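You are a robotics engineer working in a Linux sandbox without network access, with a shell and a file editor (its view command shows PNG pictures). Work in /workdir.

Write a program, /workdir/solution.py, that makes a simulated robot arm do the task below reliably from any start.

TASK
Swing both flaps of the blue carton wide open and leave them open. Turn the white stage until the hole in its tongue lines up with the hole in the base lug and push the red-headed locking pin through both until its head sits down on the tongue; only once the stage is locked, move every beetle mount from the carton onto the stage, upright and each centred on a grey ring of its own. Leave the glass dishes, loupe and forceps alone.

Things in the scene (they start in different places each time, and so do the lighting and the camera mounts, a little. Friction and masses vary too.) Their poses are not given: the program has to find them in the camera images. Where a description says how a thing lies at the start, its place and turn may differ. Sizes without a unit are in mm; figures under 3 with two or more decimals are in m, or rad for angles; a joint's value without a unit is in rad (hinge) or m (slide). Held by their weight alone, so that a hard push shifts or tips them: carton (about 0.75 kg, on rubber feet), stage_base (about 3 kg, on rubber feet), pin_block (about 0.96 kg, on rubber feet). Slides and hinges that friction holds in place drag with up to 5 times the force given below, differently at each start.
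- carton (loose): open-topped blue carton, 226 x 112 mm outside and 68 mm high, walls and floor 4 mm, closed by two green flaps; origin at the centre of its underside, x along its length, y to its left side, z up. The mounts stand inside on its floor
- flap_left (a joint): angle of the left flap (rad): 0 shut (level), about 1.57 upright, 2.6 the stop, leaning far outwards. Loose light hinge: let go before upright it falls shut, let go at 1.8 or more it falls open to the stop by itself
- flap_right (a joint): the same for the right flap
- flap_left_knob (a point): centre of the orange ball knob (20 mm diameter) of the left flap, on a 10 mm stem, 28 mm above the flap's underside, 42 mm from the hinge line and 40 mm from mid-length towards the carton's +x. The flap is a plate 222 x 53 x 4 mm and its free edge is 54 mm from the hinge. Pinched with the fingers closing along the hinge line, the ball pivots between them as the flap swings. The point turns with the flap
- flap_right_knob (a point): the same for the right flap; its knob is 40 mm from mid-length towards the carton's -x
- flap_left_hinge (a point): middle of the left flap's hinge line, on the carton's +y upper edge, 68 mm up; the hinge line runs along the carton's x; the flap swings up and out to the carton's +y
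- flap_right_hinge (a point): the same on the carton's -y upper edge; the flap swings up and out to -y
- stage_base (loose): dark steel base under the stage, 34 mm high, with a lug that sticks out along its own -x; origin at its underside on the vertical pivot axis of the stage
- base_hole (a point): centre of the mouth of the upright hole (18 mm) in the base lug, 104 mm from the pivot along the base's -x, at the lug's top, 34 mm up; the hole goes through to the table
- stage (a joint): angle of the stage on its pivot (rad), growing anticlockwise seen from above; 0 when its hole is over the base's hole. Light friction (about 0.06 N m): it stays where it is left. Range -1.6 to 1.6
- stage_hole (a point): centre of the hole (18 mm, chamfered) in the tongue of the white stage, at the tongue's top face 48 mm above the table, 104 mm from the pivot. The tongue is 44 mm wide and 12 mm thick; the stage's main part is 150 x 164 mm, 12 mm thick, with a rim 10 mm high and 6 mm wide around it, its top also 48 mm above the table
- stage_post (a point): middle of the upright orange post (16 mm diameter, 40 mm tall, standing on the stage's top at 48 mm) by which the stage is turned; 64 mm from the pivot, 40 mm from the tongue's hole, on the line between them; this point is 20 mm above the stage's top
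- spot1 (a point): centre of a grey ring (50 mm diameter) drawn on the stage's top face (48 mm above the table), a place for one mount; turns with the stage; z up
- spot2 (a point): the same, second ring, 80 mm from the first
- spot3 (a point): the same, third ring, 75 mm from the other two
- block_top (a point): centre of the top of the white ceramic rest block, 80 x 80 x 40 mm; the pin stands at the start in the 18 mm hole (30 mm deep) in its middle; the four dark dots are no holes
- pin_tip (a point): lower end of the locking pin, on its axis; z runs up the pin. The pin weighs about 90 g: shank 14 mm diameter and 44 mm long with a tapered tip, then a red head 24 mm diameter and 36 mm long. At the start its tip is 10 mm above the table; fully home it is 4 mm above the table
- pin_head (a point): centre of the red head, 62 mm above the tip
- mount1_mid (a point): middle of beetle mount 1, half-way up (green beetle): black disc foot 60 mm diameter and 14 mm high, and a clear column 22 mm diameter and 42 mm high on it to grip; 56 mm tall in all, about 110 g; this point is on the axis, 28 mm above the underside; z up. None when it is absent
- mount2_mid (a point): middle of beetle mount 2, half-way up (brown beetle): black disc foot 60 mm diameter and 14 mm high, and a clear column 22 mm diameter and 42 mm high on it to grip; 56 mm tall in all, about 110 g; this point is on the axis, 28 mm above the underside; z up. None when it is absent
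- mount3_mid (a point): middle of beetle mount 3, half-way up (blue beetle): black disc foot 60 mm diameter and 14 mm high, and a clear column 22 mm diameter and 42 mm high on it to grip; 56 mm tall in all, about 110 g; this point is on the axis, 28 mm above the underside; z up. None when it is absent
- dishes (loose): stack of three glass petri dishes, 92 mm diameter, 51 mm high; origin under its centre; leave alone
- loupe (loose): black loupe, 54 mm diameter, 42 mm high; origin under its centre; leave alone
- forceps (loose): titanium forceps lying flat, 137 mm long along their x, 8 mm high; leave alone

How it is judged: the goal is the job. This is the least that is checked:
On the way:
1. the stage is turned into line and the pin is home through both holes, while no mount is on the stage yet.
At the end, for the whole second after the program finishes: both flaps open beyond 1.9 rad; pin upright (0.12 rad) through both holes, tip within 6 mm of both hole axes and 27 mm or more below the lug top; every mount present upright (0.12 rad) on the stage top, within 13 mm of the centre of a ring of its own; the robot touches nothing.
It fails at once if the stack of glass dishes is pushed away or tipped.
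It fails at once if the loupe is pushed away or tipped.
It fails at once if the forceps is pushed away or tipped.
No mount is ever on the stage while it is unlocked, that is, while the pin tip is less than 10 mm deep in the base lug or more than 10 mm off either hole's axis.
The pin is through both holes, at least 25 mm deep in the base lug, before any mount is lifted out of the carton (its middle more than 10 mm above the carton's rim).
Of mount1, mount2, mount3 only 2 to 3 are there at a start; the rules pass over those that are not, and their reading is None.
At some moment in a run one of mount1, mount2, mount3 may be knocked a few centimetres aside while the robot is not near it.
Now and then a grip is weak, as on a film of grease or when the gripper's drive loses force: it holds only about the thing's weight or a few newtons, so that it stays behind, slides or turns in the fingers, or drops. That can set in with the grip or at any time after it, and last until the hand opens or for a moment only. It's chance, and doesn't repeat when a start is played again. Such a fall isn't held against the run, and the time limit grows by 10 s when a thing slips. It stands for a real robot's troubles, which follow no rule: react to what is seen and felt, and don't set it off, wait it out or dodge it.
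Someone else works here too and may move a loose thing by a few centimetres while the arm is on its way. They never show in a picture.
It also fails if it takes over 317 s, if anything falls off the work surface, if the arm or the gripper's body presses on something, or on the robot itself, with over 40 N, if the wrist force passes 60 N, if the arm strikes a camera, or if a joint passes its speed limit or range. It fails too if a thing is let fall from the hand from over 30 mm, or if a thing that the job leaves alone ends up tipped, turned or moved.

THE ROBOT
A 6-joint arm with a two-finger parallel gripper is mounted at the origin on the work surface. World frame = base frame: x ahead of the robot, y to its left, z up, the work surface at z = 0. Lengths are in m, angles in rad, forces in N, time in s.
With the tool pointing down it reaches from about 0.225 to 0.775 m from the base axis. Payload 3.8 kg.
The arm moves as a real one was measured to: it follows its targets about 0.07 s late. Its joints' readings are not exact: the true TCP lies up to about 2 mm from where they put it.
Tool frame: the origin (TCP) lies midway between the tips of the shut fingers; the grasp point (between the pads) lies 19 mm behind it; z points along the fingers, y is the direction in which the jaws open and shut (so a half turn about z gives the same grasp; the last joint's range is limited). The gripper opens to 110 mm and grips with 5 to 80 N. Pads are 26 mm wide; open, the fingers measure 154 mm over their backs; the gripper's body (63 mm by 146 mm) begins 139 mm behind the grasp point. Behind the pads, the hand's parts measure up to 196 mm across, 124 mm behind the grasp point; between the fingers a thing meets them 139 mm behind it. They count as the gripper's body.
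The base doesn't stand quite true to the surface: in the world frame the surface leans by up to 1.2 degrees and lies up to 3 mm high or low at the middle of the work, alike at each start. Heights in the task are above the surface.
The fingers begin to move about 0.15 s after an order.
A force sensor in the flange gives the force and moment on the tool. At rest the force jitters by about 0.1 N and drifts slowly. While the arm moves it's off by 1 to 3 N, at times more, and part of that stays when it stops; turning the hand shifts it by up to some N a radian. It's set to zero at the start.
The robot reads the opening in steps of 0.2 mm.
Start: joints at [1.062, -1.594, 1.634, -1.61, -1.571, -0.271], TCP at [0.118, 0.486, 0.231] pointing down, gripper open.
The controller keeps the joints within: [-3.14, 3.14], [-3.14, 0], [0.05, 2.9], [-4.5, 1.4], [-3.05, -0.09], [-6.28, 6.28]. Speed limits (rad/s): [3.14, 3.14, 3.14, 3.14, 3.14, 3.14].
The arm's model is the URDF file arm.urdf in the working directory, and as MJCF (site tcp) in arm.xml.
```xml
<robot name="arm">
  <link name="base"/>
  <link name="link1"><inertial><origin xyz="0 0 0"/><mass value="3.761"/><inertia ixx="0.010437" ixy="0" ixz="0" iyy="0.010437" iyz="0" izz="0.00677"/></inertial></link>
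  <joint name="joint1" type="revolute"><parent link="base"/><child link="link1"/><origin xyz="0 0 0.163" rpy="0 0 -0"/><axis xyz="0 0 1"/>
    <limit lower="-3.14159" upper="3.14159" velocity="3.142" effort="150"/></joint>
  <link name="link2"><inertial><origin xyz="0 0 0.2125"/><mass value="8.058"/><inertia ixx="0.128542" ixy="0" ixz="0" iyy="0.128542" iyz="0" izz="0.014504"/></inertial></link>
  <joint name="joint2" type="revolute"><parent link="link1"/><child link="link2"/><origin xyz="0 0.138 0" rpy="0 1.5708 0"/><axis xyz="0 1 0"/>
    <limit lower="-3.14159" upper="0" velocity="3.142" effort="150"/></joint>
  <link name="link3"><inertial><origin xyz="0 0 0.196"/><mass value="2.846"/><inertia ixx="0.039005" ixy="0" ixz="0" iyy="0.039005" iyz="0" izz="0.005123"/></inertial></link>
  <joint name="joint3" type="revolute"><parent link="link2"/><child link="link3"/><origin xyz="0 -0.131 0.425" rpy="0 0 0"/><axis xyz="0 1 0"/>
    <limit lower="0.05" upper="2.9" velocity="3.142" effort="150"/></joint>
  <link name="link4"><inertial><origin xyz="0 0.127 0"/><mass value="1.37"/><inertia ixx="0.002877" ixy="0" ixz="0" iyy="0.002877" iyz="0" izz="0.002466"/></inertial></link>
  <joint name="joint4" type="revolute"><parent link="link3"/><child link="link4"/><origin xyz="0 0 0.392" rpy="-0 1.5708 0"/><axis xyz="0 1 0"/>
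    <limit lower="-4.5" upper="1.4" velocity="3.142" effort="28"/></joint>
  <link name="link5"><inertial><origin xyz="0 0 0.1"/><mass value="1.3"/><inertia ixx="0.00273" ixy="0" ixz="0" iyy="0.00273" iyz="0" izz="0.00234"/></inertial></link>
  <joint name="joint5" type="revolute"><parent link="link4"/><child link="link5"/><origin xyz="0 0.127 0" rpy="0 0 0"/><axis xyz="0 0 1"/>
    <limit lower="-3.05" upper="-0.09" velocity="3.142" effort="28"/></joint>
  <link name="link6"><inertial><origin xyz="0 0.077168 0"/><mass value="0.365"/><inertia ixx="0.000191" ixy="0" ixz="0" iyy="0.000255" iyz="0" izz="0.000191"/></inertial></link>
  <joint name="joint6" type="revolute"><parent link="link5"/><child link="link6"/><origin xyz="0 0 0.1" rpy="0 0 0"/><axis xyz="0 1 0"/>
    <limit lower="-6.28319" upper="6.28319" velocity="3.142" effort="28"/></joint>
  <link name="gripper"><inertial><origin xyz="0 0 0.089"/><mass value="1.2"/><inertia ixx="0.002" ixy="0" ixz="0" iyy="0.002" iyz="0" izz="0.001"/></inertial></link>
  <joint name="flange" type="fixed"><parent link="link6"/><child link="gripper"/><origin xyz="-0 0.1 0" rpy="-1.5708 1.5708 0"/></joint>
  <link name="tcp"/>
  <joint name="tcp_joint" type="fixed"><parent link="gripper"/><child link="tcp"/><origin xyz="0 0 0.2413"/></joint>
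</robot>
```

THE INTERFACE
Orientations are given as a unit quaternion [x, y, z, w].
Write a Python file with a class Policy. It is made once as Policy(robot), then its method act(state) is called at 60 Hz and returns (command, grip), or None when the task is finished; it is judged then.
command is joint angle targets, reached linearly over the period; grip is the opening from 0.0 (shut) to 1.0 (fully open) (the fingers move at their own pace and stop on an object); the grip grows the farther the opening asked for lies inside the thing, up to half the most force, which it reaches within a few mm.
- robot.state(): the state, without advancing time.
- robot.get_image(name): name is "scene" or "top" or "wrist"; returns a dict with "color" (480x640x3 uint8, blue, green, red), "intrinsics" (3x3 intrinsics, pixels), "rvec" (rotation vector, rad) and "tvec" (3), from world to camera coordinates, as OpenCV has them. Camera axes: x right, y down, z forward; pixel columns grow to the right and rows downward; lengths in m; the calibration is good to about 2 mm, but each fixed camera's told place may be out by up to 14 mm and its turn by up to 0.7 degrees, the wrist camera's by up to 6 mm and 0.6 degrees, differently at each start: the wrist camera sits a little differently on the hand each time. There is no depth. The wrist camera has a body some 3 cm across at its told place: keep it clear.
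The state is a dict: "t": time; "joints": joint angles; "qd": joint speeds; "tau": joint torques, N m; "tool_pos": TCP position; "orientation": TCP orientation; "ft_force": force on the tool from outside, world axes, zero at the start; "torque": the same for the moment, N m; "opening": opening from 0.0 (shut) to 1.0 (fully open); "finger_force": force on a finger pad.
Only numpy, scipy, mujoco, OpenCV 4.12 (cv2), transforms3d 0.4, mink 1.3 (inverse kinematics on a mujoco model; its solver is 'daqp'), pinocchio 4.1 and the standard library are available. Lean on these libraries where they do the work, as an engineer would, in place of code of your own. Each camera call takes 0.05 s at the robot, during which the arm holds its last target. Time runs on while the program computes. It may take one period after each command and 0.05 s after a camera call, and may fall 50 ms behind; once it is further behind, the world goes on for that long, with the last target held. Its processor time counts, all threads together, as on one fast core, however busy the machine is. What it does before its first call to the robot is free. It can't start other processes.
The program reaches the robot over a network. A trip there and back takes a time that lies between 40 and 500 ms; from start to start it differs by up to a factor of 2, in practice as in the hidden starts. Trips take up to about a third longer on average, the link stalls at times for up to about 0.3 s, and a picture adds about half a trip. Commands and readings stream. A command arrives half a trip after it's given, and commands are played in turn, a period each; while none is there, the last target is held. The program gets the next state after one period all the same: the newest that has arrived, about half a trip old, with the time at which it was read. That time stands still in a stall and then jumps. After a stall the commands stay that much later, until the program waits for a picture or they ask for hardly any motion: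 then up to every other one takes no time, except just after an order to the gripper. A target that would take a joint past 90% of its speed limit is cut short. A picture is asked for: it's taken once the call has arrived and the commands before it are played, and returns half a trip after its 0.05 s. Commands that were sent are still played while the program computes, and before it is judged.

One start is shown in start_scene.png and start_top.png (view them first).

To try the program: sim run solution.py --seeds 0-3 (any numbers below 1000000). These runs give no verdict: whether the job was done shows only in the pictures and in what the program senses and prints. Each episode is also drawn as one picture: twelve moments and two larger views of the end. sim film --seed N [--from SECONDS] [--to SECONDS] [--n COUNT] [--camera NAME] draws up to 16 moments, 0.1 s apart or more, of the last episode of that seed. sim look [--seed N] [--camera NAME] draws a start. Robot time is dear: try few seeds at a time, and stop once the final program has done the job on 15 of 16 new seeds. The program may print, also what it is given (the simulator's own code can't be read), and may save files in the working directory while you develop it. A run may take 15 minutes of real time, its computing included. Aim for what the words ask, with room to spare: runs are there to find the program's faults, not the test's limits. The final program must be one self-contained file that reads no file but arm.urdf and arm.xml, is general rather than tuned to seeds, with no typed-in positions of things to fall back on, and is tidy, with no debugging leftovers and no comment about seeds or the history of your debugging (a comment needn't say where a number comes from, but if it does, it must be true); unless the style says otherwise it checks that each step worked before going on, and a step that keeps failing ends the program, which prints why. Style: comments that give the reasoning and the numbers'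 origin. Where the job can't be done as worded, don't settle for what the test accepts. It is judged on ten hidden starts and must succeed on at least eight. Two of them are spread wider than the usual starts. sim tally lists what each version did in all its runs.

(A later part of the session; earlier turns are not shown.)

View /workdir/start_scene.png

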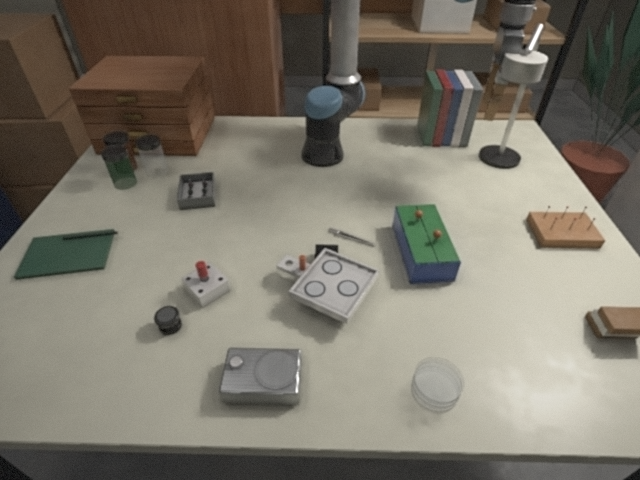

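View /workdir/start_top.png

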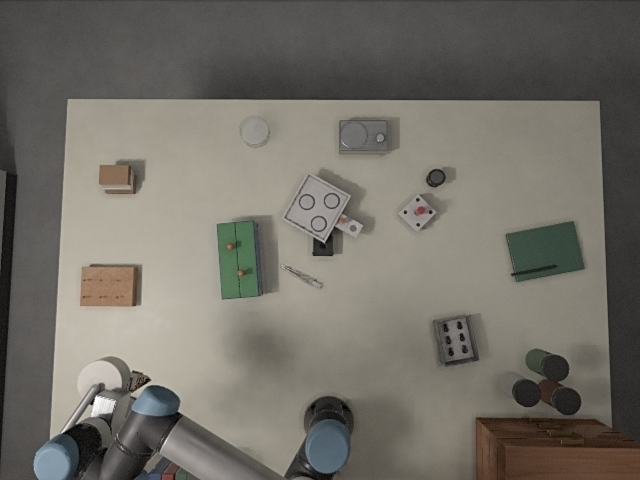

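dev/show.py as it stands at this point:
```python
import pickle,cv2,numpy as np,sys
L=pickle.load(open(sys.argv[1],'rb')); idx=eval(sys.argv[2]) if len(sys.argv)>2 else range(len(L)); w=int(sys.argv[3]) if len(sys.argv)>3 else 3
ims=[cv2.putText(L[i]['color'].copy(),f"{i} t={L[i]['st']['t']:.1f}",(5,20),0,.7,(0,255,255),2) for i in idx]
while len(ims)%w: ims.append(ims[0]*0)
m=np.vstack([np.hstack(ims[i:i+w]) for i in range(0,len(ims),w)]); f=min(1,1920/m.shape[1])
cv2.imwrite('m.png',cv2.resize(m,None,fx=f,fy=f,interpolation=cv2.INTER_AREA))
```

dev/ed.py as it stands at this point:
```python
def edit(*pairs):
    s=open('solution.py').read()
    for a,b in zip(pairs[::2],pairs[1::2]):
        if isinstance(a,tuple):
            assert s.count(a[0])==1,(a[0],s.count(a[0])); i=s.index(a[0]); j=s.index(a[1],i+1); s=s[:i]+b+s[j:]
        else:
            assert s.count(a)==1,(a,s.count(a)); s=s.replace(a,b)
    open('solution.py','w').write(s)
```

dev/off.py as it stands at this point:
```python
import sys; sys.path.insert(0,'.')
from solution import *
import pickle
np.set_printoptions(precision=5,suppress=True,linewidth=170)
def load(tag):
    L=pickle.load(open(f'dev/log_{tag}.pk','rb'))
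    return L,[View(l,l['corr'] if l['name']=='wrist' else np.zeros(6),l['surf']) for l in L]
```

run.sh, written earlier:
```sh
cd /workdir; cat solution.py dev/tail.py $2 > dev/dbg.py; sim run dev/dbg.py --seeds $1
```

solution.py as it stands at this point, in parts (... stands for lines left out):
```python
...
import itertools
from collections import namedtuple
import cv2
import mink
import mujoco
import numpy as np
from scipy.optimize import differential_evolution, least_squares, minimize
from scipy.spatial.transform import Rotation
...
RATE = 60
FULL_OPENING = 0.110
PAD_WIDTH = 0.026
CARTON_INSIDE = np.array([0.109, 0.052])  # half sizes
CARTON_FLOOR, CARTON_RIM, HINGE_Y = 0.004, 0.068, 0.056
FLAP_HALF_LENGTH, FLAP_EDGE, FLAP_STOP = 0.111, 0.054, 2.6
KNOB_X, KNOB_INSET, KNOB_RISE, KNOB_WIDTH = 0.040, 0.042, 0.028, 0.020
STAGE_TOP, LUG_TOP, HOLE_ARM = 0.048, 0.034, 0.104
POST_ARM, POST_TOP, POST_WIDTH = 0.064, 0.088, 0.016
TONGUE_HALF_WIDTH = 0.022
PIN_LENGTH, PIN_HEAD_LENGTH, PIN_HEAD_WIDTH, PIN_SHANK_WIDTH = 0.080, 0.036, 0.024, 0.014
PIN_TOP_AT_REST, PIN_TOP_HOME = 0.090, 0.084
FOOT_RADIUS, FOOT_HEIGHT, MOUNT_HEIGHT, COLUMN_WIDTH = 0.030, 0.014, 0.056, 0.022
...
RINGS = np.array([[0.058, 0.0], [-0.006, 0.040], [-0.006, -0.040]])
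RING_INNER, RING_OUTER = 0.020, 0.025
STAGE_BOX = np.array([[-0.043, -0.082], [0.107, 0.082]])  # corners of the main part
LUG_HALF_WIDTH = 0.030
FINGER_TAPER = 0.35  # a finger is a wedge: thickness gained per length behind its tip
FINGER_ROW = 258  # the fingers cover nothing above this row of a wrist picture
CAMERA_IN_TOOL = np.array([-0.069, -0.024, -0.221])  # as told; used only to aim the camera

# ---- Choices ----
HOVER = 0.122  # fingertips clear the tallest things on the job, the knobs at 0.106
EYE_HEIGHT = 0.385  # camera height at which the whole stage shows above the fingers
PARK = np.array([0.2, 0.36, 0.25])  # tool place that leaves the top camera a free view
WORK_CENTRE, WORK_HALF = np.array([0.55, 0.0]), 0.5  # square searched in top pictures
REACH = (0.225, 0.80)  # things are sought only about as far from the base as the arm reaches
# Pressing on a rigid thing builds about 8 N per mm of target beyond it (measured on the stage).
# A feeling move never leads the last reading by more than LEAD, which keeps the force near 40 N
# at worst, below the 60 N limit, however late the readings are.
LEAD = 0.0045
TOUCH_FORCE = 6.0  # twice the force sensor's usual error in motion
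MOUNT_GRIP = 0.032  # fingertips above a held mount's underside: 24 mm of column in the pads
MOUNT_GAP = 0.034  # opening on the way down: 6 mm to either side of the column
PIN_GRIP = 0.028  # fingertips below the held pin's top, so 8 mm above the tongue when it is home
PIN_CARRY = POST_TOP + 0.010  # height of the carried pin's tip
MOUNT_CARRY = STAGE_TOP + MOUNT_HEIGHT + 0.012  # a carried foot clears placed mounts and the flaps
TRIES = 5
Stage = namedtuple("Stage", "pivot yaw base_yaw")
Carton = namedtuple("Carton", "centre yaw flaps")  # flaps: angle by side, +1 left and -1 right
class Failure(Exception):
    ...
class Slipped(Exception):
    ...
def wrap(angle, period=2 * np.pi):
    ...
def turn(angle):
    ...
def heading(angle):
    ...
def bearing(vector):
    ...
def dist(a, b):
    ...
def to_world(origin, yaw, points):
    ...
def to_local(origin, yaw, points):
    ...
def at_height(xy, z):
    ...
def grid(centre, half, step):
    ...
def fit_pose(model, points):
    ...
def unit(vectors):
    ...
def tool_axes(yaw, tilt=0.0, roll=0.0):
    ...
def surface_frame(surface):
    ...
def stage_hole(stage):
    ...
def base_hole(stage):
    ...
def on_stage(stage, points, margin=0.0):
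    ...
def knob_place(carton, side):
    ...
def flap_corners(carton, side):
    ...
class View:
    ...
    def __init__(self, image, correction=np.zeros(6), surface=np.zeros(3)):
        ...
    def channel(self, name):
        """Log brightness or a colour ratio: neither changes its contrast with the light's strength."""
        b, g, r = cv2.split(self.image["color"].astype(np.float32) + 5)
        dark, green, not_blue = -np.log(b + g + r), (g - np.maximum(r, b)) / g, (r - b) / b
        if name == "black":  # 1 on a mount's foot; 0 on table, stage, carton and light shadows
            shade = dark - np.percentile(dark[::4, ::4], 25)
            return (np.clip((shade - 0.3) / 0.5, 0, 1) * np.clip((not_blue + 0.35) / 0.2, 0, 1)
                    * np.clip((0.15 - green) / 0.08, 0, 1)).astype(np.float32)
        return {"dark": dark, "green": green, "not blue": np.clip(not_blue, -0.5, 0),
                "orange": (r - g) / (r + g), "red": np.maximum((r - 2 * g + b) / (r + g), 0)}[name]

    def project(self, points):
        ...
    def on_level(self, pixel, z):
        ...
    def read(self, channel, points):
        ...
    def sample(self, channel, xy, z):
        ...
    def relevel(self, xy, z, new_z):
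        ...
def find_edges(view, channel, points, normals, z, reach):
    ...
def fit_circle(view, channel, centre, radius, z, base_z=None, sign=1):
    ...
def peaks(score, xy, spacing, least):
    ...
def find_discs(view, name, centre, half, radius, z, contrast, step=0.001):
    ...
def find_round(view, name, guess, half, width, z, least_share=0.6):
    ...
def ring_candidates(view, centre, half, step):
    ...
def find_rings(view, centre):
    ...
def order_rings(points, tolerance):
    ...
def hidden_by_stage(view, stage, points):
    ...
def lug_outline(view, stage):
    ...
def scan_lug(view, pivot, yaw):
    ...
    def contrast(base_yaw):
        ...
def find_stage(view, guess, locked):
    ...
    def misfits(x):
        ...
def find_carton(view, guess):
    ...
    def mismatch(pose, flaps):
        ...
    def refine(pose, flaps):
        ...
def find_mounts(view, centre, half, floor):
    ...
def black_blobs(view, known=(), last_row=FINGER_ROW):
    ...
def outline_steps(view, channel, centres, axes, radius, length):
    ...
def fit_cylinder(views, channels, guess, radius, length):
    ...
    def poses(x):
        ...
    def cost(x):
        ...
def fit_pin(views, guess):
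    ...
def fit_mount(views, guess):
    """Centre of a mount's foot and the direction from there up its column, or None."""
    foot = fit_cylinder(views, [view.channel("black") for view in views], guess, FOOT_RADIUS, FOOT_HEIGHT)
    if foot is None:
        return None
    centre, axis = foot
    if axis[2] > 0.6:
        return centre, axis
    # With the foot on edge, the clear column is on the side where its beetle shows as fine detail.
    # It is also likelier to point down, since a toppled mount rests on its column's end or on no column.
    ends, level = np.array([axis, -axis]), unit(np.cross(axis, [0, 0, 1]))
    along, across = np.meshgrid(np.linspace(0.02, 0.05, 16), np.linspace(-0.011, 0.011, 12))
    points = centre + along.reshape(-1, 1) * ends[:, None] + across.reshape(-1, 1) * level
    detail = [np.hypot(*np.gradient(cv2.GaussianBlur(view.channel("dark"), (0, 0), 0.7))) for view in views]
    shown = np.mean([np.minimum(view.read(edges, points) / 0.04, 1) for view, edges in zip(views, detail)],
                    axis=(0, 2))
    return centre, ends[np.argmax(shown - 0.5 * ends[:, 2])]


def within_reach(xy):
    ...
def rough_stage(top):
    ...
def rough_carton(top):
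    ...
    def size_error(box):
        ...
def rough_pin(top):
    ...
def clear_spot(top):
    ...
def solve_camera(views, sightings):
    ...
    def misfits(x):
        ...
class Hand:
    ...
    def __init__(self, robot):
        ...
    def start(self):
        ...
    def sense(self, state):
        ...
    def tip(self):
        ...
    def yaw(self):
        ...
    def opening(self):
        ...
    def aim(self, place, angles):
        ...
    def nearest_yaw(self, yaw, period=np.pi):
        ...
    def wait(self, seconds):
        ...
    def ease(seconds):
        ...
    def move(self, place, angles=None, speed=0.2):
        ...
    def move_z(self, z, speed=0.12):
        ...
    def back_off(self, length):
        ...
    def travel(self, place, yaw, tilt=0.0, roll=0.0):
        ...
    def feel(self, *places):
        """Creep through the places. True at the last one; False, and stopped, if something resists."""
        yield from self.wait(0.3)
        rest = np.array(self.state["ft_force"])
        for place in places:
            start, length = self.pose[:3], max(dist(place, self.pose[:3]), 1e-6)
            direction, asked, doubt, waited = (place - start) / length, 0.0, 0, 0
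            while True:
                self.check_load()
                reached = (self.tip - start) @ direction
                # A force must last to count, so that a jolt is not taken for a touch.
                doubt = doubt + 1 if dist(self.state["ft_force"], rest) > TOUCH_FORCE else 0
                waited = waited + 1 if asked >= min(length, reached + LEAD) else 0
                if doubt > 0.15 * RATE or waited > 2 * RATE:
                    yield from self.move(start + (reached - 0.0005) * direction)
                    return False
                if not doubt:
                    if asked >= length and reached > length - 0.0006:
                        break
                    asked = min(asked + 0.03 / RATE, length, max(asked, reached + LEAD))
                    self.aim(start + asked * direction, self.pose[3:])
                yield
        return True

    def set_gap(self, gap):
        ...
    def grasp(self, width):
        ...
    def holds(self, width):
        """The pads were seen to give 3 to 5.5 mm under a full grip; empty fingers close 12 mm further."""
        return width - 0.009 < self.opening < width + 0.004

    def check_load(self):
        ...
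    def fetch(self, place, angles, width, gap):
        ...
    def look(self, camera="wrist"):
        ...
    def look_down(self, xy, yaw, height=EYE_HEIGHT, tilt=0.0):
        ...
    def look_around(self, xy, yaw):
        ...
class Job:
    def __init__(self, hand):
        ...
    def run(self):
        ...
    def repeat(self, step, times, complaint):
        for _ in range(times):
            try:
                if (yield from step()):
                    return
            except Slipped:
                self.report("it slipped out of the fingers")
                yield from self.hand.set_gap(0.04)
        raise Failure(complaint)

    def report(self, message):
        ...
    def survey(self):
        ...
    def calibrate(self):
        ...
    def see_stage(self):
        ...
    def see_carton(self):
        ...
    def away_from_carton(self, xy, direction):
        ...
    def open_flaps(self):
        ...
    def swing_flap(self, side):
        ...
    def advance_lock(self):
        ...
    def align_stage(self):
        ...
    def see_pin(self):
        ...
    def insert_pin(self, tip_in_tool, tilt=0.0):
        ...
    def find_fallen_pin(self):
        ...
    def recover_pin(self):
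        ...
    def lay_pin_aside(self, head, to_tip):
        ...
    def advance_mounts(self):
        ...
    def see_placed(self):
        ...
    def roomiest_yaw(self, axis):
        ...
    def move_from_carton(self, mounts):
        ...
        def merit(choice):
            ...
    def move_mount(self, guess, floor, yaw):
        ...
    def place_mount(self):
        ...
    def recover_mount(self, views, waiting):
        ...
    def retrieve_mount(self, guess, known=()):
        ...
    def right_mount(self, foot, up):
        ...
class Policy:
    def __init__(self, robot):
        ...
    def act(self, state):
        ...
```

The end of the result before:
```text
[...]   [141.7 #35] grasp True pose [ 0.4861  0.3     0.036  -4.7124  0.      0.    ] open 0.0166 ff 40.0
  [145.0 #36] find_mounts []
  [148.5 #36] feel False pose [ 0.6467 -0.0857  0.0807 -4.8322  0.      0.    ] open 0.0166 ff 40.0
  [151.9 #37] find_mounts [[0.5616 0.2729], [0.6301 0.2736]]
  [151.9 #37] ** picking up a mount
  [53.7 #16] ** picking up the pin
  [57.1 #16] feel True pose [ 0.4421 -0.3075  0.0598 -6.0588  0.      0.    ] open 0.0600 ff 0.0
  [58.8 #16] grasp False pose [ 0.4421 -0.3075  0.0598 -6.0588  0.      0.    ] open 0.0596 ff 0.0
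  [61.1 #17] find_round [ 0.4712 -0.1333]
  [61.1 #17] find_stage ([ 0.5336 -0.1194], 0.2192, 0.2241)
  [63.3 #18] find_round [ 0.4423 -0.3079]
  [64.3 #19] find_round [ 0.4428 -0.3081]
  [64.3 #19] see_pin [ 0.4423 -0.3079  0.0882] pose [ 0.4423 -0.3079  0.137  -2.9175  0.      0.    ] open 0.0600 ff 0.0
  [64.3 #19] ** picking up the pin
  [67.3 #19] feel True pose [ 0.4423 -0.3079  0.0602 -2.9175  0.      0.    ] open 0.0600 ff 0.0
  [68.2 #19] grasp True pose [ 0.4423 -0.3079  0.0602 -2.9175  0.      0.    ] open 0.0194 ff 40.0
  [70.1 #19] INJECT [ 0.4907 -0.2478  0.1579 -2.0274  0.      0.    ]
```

```bash
cd /workdir; python3 dev/show.py dev/log_84945.pk "[21,22,23,24,25,27]"; cp m.png m1.png; python3 dev/show.py dev/log_74406.pk "[28,39,41,44,47,-1]"; python3 -c "
import cv2,numpy as np
cv2.imwrite('m.png',np.vstack([cv2.imread('m1.png'),cv2.imread('m.png')]))"; tail -8 dev/txt_74406; python3 - <<'E'
import numpy as np
np.set_printoptions(precision=4,suppress=True,linewidth=170)
for tag in (74406,88284):
  T=np.load(f'dev/tr_{tag}.npy'); f=np.abs(T[:,9]); i=f.argmax(); print(tag)
  for r in T[i-40:i+40:8]: print(r[0].round(2),r[7:16])
T=np.load(f'dev/tr_84945.npy')
for r in T[(T[:,0]>57)&(T[:,0]<59)][::8]: print(r[0].round(2),r[7:16])
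E
```

View /workdir/m.png

```text
  [196.3 #47] feel False pose [ 0.5682 -0.1458  0.0853 -5.0325  0.      0.    ] open 0.0157 ff 40.0
  [199.6 #48] find_carton ([0.5803 0.1776], -0.0981, [2.6000, 2.6000])
  [199.6 #48] find_mounts []
  [201.8 #49] find_round [ 0.49   -0.0782]
  [201.8 #49] find_round [ 0.5275 -0.0899]
  [201.8 #49] find_stage ([ 0.5879 -0.1109], -0.3342, -0.3245)
  [201.8 #49] find_mounts [[ 0.6419 -0.1276], [ 0.5941 -0.0712], [ 0.5688 -0.1464]]
  [201.8 #49] ** done: flaps open, stage locked, 3 mounts on their rings
74406
195.3 [ 1.9159 -6.6443 -1.0922  0.0157 39.9943  0.5671 -0.1456  0.0909  0.01  ]
195.42 [ 2.3601 -7.3791 -0.6408  0.0157 39.9944  0.5671 -0.1456  0.0895  0.01  ]
195.58 [ 2.3206 -6.4747 -1.0025  0.0157 39.9944  0.5671 -0.1456  0.0865  0.01  ]
195.7 [ 0.2955 -6.1738  6.9669  0.0157 40.0022  0.5673 -0.1456  0.085   0.01  ]
195.82 [-3.1914 -5.0614 28.7573  0.0157 40.0265  0.5681 -0.1461  0.0841  0.01  ]
195.95 [-4.5204 -4.7123 37.0612  0.0159 40.0713  0.5688 -0.1465  0.0837  0.01  ]
196.11 [-2.828  -5.0076 31.7614  0.0159 40.0617  0.5688 -0.1465  0.0838  0.01  ]
196.24 [ 1.7099 -6.6829 20.6678  0.0157 40.0336  0.5687 -0.1464  0.0842  0.01  ]
196.37 [ 2.7894 -6.9942 10.2313  0.0157 40.0101  0.5682 -0.1461  0.0847  0.04  ]
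196.5 [ 3.1574 -6.9338  5.0282  0.0157 40.0014  0.5678 -0.1459  0.085   0.04  ]
88284
67.4 [ 2.9905 -5.8437 -0.3316  0.0192 39.9996  0.485  -0.0661  0.0639  0.012 ]
67.53 [ 2.7292 -5.3943 -1.2623  0.0192 39.9997  0.485  -0.0661  0.0608  0.012 ]
67.68 [ 3.1835 -5.5607 -0.8069  0.0192 39.9994  0.4851 -0.0662  0.0581  0.012 ]
67.79 [ 2.9616 -5.628  -0.0499  0.0192 39.9997  0.4851 -0.0661  0.0556  0.012 ]
67.94 [-2.8491 -3.1205 28.3153  0.0192 40.0047  0.4859 -0.0665  0.0535  0.012 ]
68.07 [-6.169  -2.3097 45.5339  0.0192 40.0076  0.487  -0.067   0.0528  0.012 ]
68.2 [-5.6891 -2.6795 42.9992  0.0192 40.0074  0.4871 -0.067   0.0529  0.012 ]
68.33 [-1.4447 -4.3092 31.0073  0.0192 40.0052  0.4869 -0.0669  0.0533  0.012 ]
68.47 [ 4.3726 -6.3799 13.4811  0.0192 40.0013  0.4866 -0.0668  0.0539  0.012 ]
68.51 [ 4.5298 -6.1522 10.0116  0.0192 40.0007  0.4864 -0.0668  0.054   0.034 ]
57.1 [-5.4655  0.2117  0.3472  0.06    0.      0.4413 -0.3073  0.0585  0.06  ]
57.23 [-4.8529  0.0767  0.6616  0.06    0.      0.4413 -0.3073  0.0579  0.012 ]
57.34 [-4.9884  0.6718  0.5254  0.06    0.      0.4413 -0.3073  0.0578  0.012 ]
57.51 [-5.0993  0.8845  0.0788  0.0402  0.      0.4413 -0.3073  0.0578  0.012 ]
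57.63 [-4.9338  0.4423 -0.0249  0.021  39.9992  0.4413 -0.3073  0.0578  0.012 ]
57.78 [-4.9218  0.4534  0.0411  0.021  39.9992  0.4413 -0.3073  0.0578  0.012 ]
57.9 [-4.9829  0.7164  0.137   0.0222  6.7736  0.4413 -0.3073  0.0578  0.012 ]
58.02 [-4.8763  0.7187  0.0695  0.0222  6.3516  0.4413 -0.3073  0.0578  0.012 ]
58.14 [-5.036   0.7327  0.2414  0.0222  6.3471  0.4413 -0.3073  0.0578  0.012 ]
58.29 [-4.9914  0.7204  0.2071  0.0222  6.347   0.4413 -0.3073  0.0578  0.06  ]
58.43 [-4.9126  0.5558  0.1483  0.0194 40.0452  0.4413 -0.3073  0.0578  0.06  ]
58.57 [-5.1269  0.6759  0.3212  0.0226  2.9616  0.4413 -0.3073  0.0578  0.06  ]
58.7 [-5.1093  0.5721  0.257   0.0557  0.      0.4413 -0.3073  0.0578  0.06  ]
58.84 [-5.1474  0.534   0.3155  0.0598  0.      0.4413 -0.3073  0.0578  0.045 ]
58.96 [-5.0018  0.7941  0.1278  0.06    0.      0.4413 -0.3073  0.0578  0.045 ]
```

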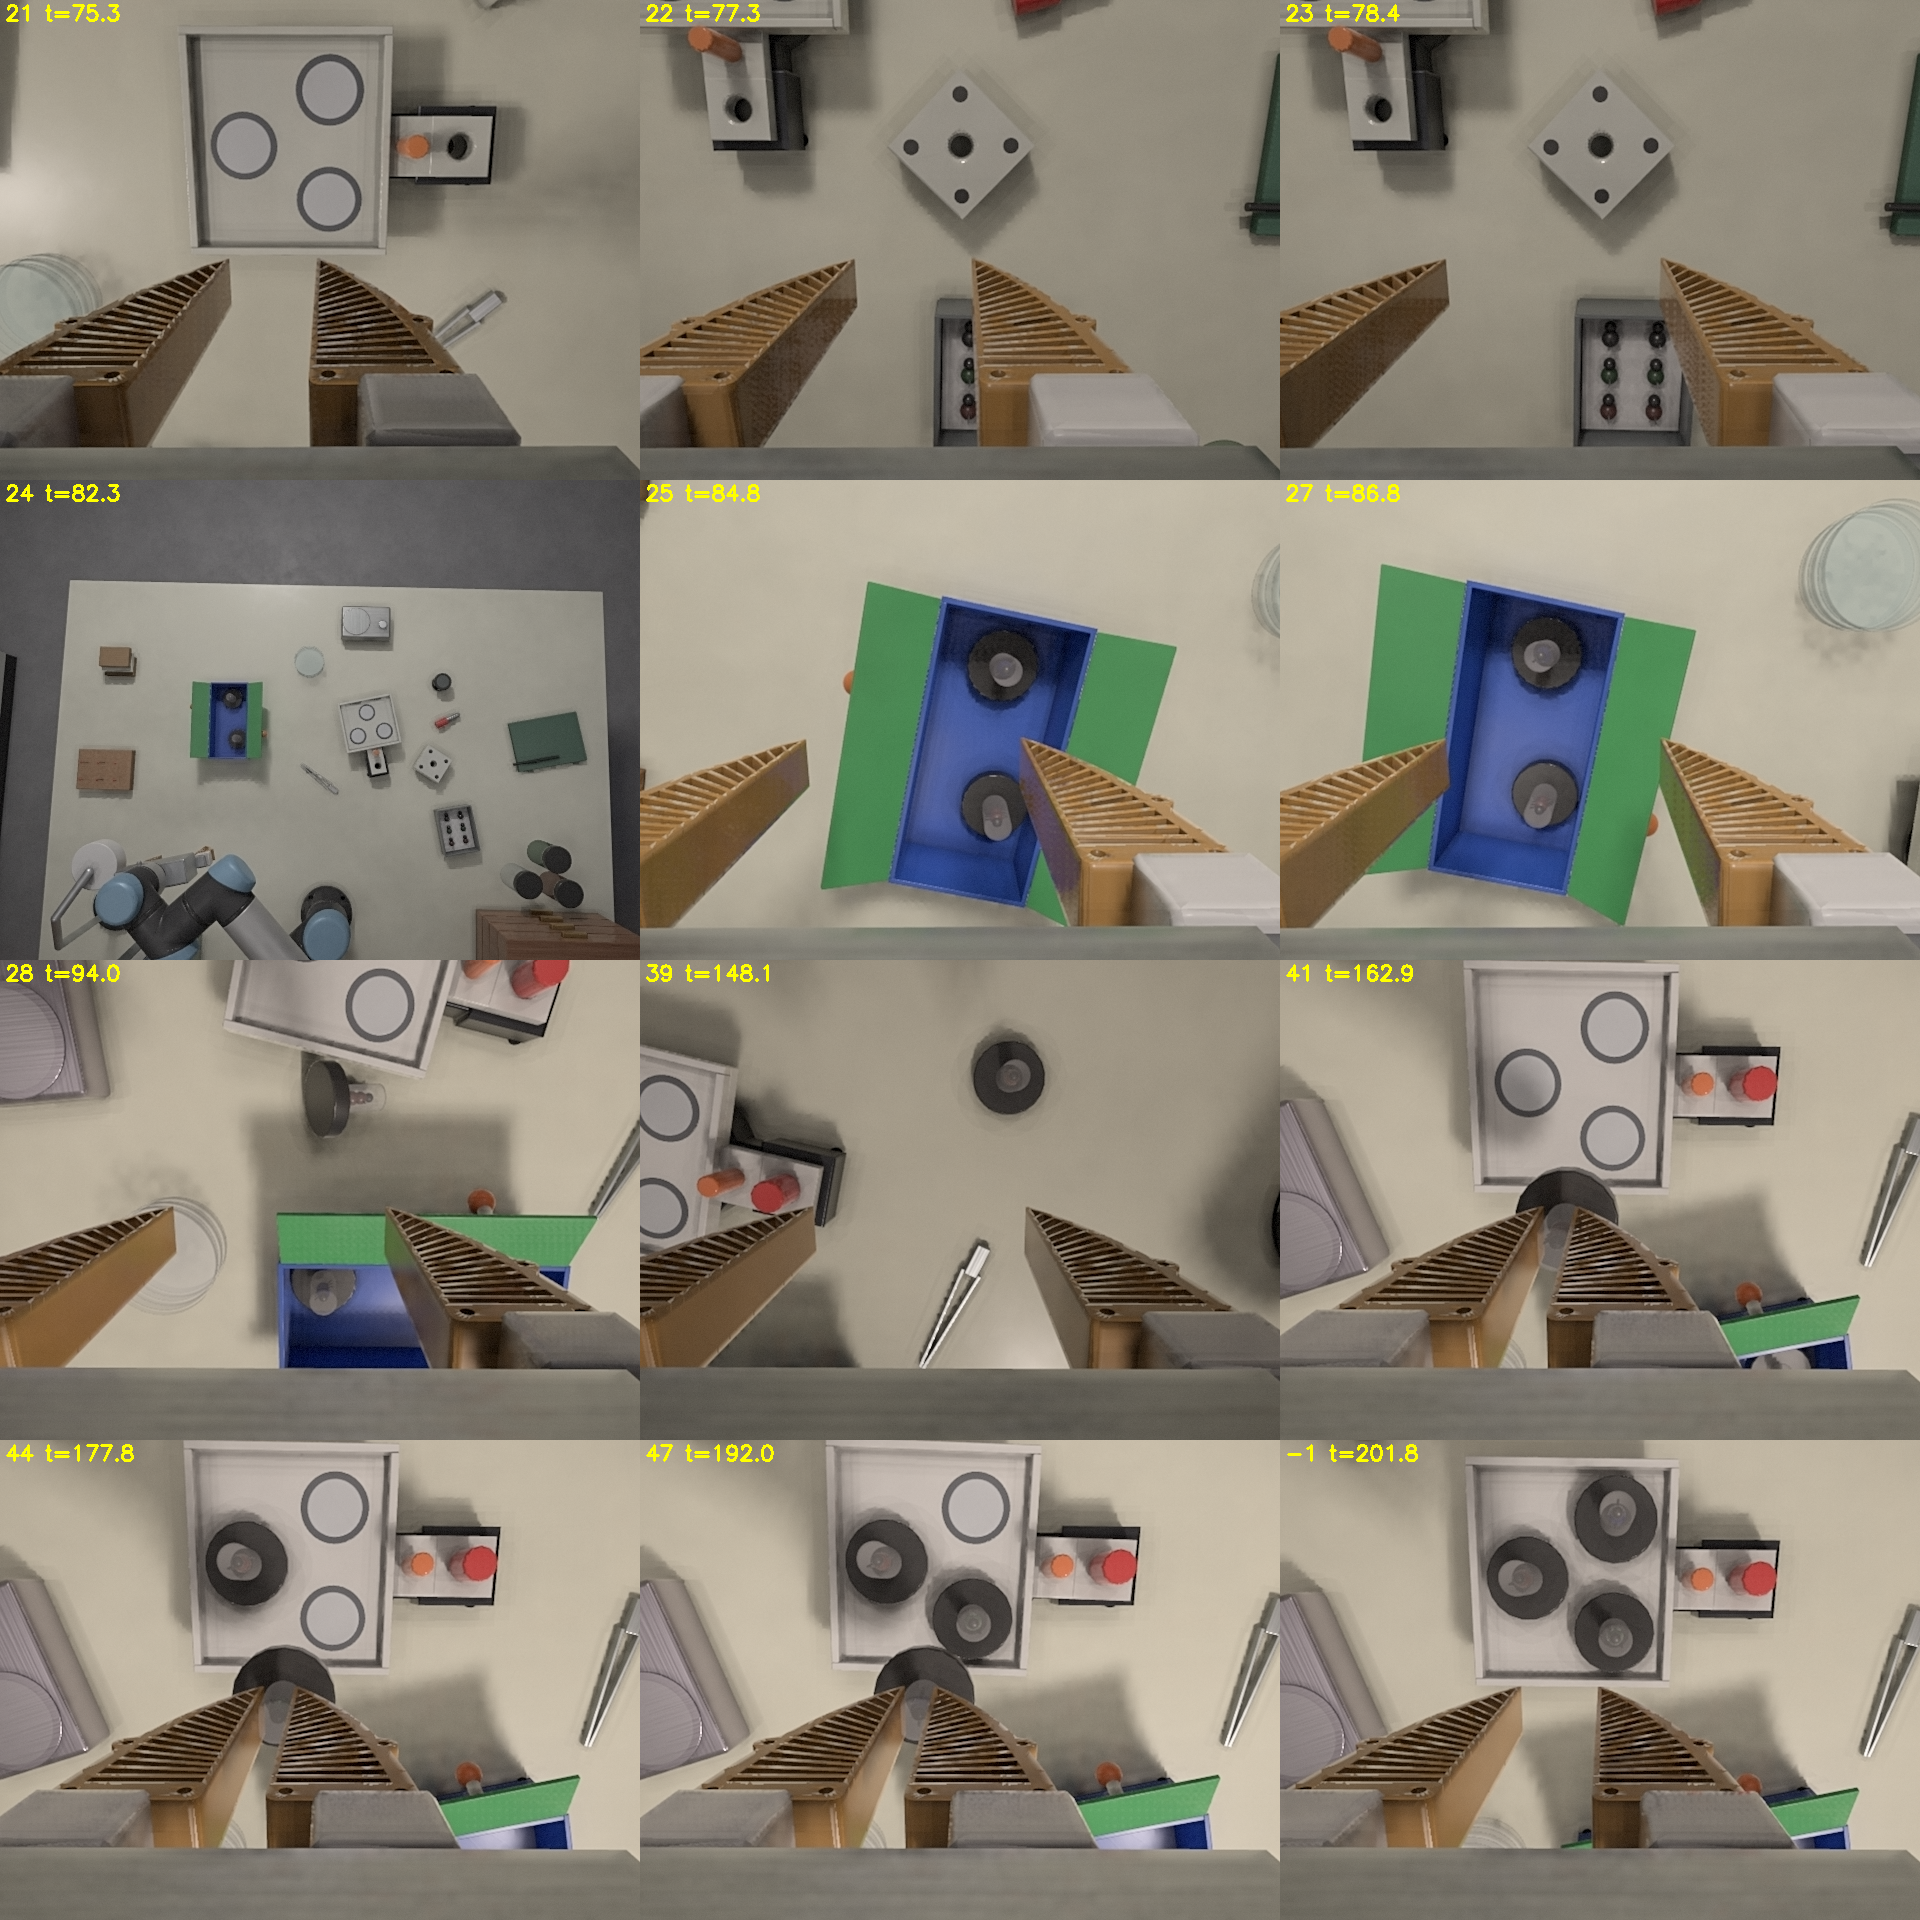

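```bash
cd /workdir; cat > dev/e6.py <<'E'
from ed import edit
edit('''        return {"dark": dark, "green": green, "not blue": np.clip(not_blue, -0.5, 0),
                "orange": (r - g) / (r + g), "red": np.maximum((r - 2 * g + b) / (r + g), 0)}[name]''',
'''        orange = (r - g) / (r + g)
        red = np.maximum(orange - np.maximum(g - b, 0) / (r + g), 0)  # orange, less its yellow part
        return {"dark": dark, "green": green, "not blue": np.clip(not_blue, -0.5, 0),
                "orange": orange, "red": red}[name]''',
('# Pressing on a rigid','TOUCH_FORCE'),'''# Pressing on a rigid thing builds 8 to 12 N per mm of target beyond it (measured on the stage).
# A feeling move never leads the last reading by more than LEAD, which keeps the force near 40 N at
# worst, below the 60 N limit, however late the readings are. Near its end it leads by less still.
LEAD, END_LEAD, END_STRETCH = 0.0035, 0.002, 0.007
''',
'''                waited = waited + 1 if asked >= min(length, reached + LEAD) else 0
''','''                gentle = place is places[-1] and length - reached < END_STRETCH
                allowed = min(length, reached + (END_LEAD if gentle else LEAD))
                waited = waited + 1 if asked >= allowed else 0
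''','asked = min(asked + 0.03 / RATE, length, max(asked, reached + LEAD))','asked = np.clip(allowed, asked, asked + 0.03 / RATE)',
'give 3 to 5.5 mm under a full grip; empty fingers close 12 mm further','give 3 to 6.5 mm under a full grip; empty fingers close by 12 mm',
'''                yield from self.hand.set_gap(0.04)
''','''                if not self.locked:
                    self.pin = self.hand.last_held
                yield from self.hand.set_gap(0.04)
''',
'''    if axis[2] > 0.6:
        return centre, axis
''','''    if axis[2] > np.cos(0.13):  # within the fit's noise; a foot on the rim leans by 0.17 or more
        return centre, np.array([0.0, 0.0, 1.0])
    if axis[2] > 0.6:
        return centre, axis
''')
E
python3 dev/e6.py; python3 - <<'E'
import sys; sys.path.insert(0,'dev')
from off import *
L,V=load(84945); print(rough_pin(V[24]),rough_pin(V[0]))
E
sh dev/run.sh 7-8 dev/i2.py; sed -n '/INJECT/,/locked/p' dev/txt_84945 | grep -v -E "find_round|find_stage" | head -50;sed -n '/INJECT/,/locked/p' dev/txt_84214 | grep -v -E "find_round|find_stage" | head -50
```

```text
[ 0.568 -0.33 ] [ 0.446 -0.314]
seed 7: ran (215.57 s, 1.71 s of it while the program computed)
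  peaks (forces smoothed over 0.04 s; joint_speed as a share of its limit): {'wrist_N': 30.27, 'joint_speed': 0.59}; upsets: ['mount2 knocked at 36.5 s']
  printed:
    17 s: opening the left flap
    27 s: opening the right flap
    40 s: turning the stage by -1.037 rad
    56 s: picking up the pin
    INJECT at 62.2 (+2.0) [ 0.5004 -0.1453  0.1584 -5.1171  0.      0.    ]
    65 s: it slipped out of the fingers
    74 s: moving the fallen pin into the clear
    112 s: turning the stage by 0.282 rad
    130 s: standing the pin up
    172 s: the stage is locked
    175 s: picking up a mount
    192 s: picking up a mount
    213 s: done: flaps open, stage locked, 2 mounts on their rings
    log 84945 surface [-0.0081  0.0118 -0.0031]
seed 8: ran (213.15 s, 2.83 s of it while the program computed)
  peaks (forces smoothed over 0.04 s; joint_speed as a share of its limit): {'wrist_N': 30.44, 'joint_speed': 0.62}; upsets: ['mount3 knocked at 15.1 s', 'stage_base was moved 16 mm at 38.9 s']
  printed:
    17 s: opening the left flap
    27 s: opening the right flap
    40 s: turning the stage by -0.488 rad
    55 s: picking up the pin
    66 s: picking up the pin
    INJECT at 72.3 (+2.2) [ 0.6087 -0.0748  0.1594 -5.3142  0.      0.    ]
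    75 s: it slipped out of the fingers
    83 s: moving the fallen pin into the clear
    116 s: standing the pin up
    157 s: the stage is locked
    159 s: picking up a mount
    176 s: picking up a mount
    192 s: picking up a mount
    211 s: done: flaps open, stage locked, 3 mounts on their rings
    log 84214 surface [-0.0081  0.0118 -0.0032]
seed 7 drawn, picture: /workdir/pics/film_24_7.png
seed 8 drawn, picture: /workdir/pics/film_24_8.png
2 run
  [62.2 #16] INJECT [ 0.5004 -0.1453  0.1584 -5.1171  0.      0.    ]
  [65.1 #17] ** it slipped out of the fingers
  [69.5 #19] see_pin None pose [ 0.6107 -0.0488  0.164  -6.0592  0.      0.    ] open 0.0600 ff 0.0
  [73.6 #23] fit_pin ([0.5704 0.0051 0.011 ], [ 0.9569 -0.2227 -0.1866])
  [73.6 #23] ** moving the fallen pin into the clear
  [82.8 #23] feel False pose [ 0.5704  0.0051  0.0163 -6.5118  0.      0.    ] open 0.0360 ff 2.0
  [84.1 #23] fetch False pose [ 0.5704  0.0051  0.122  -6.5118  0.      0.    ] open 0.0360 ff 0.0
  [93.4 #23] feel True pose [ 0.601  -0.0021  0.004  -6.5118  0.      0.    ] open 0.0259 ff 1.3
  [94.1 #23] grasp True pose [ 0.601  -0.0021  0.004  -6.5118  0.      0.    ] open 0.0104 ff 40.0
  [98.0 #23] feel True pose [ 0.601  -0.0021  0.049  -6.5118  0.      0.    ] open 0.0104 ff 40.0
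  [99.5 #23] fetch True pose [ 0.601  -0.0021  0.17   -6.5118  0.      0.    ] open 0.0104 ff 40.0
  [108.3 #23] feel False pose [ 0.2818  0.1259  0.003  -2.7213  0.      0.    ] open 0.0104 ff 40.0
  [112.1 #24] ** turning the stage by 0.282 rad
  [117.7 #25] feel True pose [ 0.47   -0.1157  0.064  -3.1988  0.      0.    ] open 0.0450 ff 0.0
  [125.4 #27] see_pin None pose [0.3836 0.1309 0.164  0.2236 0.     0.    ] open 0.0600 ff 0.0
  [129.5 #31] fit_pin ([0.3105 0.1396 0.0101], [-0.9063 -0.4091  0.1061])
  [129.5 #31] ** standing the pin up
  [145.7 #31] feel True pose [ 0.3069  0.1379  0.01   -2.7176  0.6     0.    ] open 0.0499 ff 0.0
  [146.5 #31] grasp True pose [ 0.3069  0.1379  0.01   -2.7176  0.6     0.    ] open 0.0203 ff 40.0
  [150.2 #31] feel True pose [ 0.3069  0.1379  0.055  -2.7176  0.6     0.    ] open 0.0203 ff 40.0
  [151.7 #31] fetch True pose [ 0.3069  0.1379  0.17   -2.7176  0.6     0.    ] open 0.0203 ff 40.0
  [164.3 #32] feel False pose [ 0.433  -0.1405  0.0613 -1.8707 -0.9708  0.    ] open 0.0203 ff 40.0
  [172.1 #35] see_pin [ 0.4329 -0.1411  0.0813] pose [ 0.433  -0.1412  0.137  -2.9177  0.      0.    ] open 0.0600 ff 0.0
  [172.1 #35] ** the stage is locked
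  [72.3 #20] INJECT [ 0.6087 -0.0748  0.1594 -5.3142  0.      0.    ]
  [75.1 #21] ** it slipped out of the fingers
  [79.6 #23] see_pin None pose [ 0.7302 -0.0058  0.164  -6.3731  0.      0.    ] open 0.0600 ff 0.0
  [83.4 #27] fit_pin ([0.6713 0.093  0.0121], [ 0.5105  0.8538 -0.1022])
  [83.4 #27] ** moving the fallen pin into the clear
  [93.6 #27] feel True pose [ 0.6713  0.093   0.0041 -5.2513  0.      0.    ] open 0.0360 ff 0.0
  [94.3 #27] grasp True pose [ 0.6713  0.093   0.0041 -5.2513  0.      0.    ] open 0.0189 ff 40.0
  [97.6 #27] feel True pose [ 0.6713  0.093   0.0491 -5.2513  0.      0.    ] open 0.0189 ff 40.0
  [99.1 #27] fetch True pose [ 0.6713  0.093   0.17   -5.2513  0.      0.    ] open 0.0189 ff 40.0
  [105.8 #27] feel False pose [ 0.311  -0.155   0.0039 -3.604   0.      0.    ] open 0.0189 ff 40.0
  [112.2 #29] see_pin None pose [ 0.2444 -0.1249  0.164  -3.2317  0.      0.    ] open 0.0600 ff 0.0
  [116.2 #33] fit_pin ([ 0.3114 -0.1555  0.011 ], [-0.9017  0.4125 -0.1291])
  [116.2 #33] ** standing the pin up
  [127.7 #33] feel True pose [ 0.3078 -0.1538  0.01   -3.5707  0.6     0.    ] open 0.0499 ff 0.0
  [128.4 #33] grasp True pose [ 0.3078 -0.1538  0.01   -3.5707  0.6     0.    ] open 0.0180 ff 40.0
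  [131.9 #33] feel True pose [ 0.3078 -0.1538  0.055  -3.5707  0.6     0.    ] open 0.0180 ff 40.0
  [133.3 #33] fetch True pose [ 0.3078 -0.1538  0.17   -3.5707  0.6     0.    ] open 0.0180 ff 40.0
  [149.4 #34] feel False pose [ 0.5314 -0.0391  0.0615 -2.1855 -0.9708  0.    ] open 0.0180 ff 40.0
  [156.9 #37] see_pin [ 0.5311 -0.0401  0.0811] pose [ 0.5311 -0.0402  0.137  -3.2326  0.      0.    ] open 0.0600 ff 0.0
  [156.9 #37] ** the stage is locked
```

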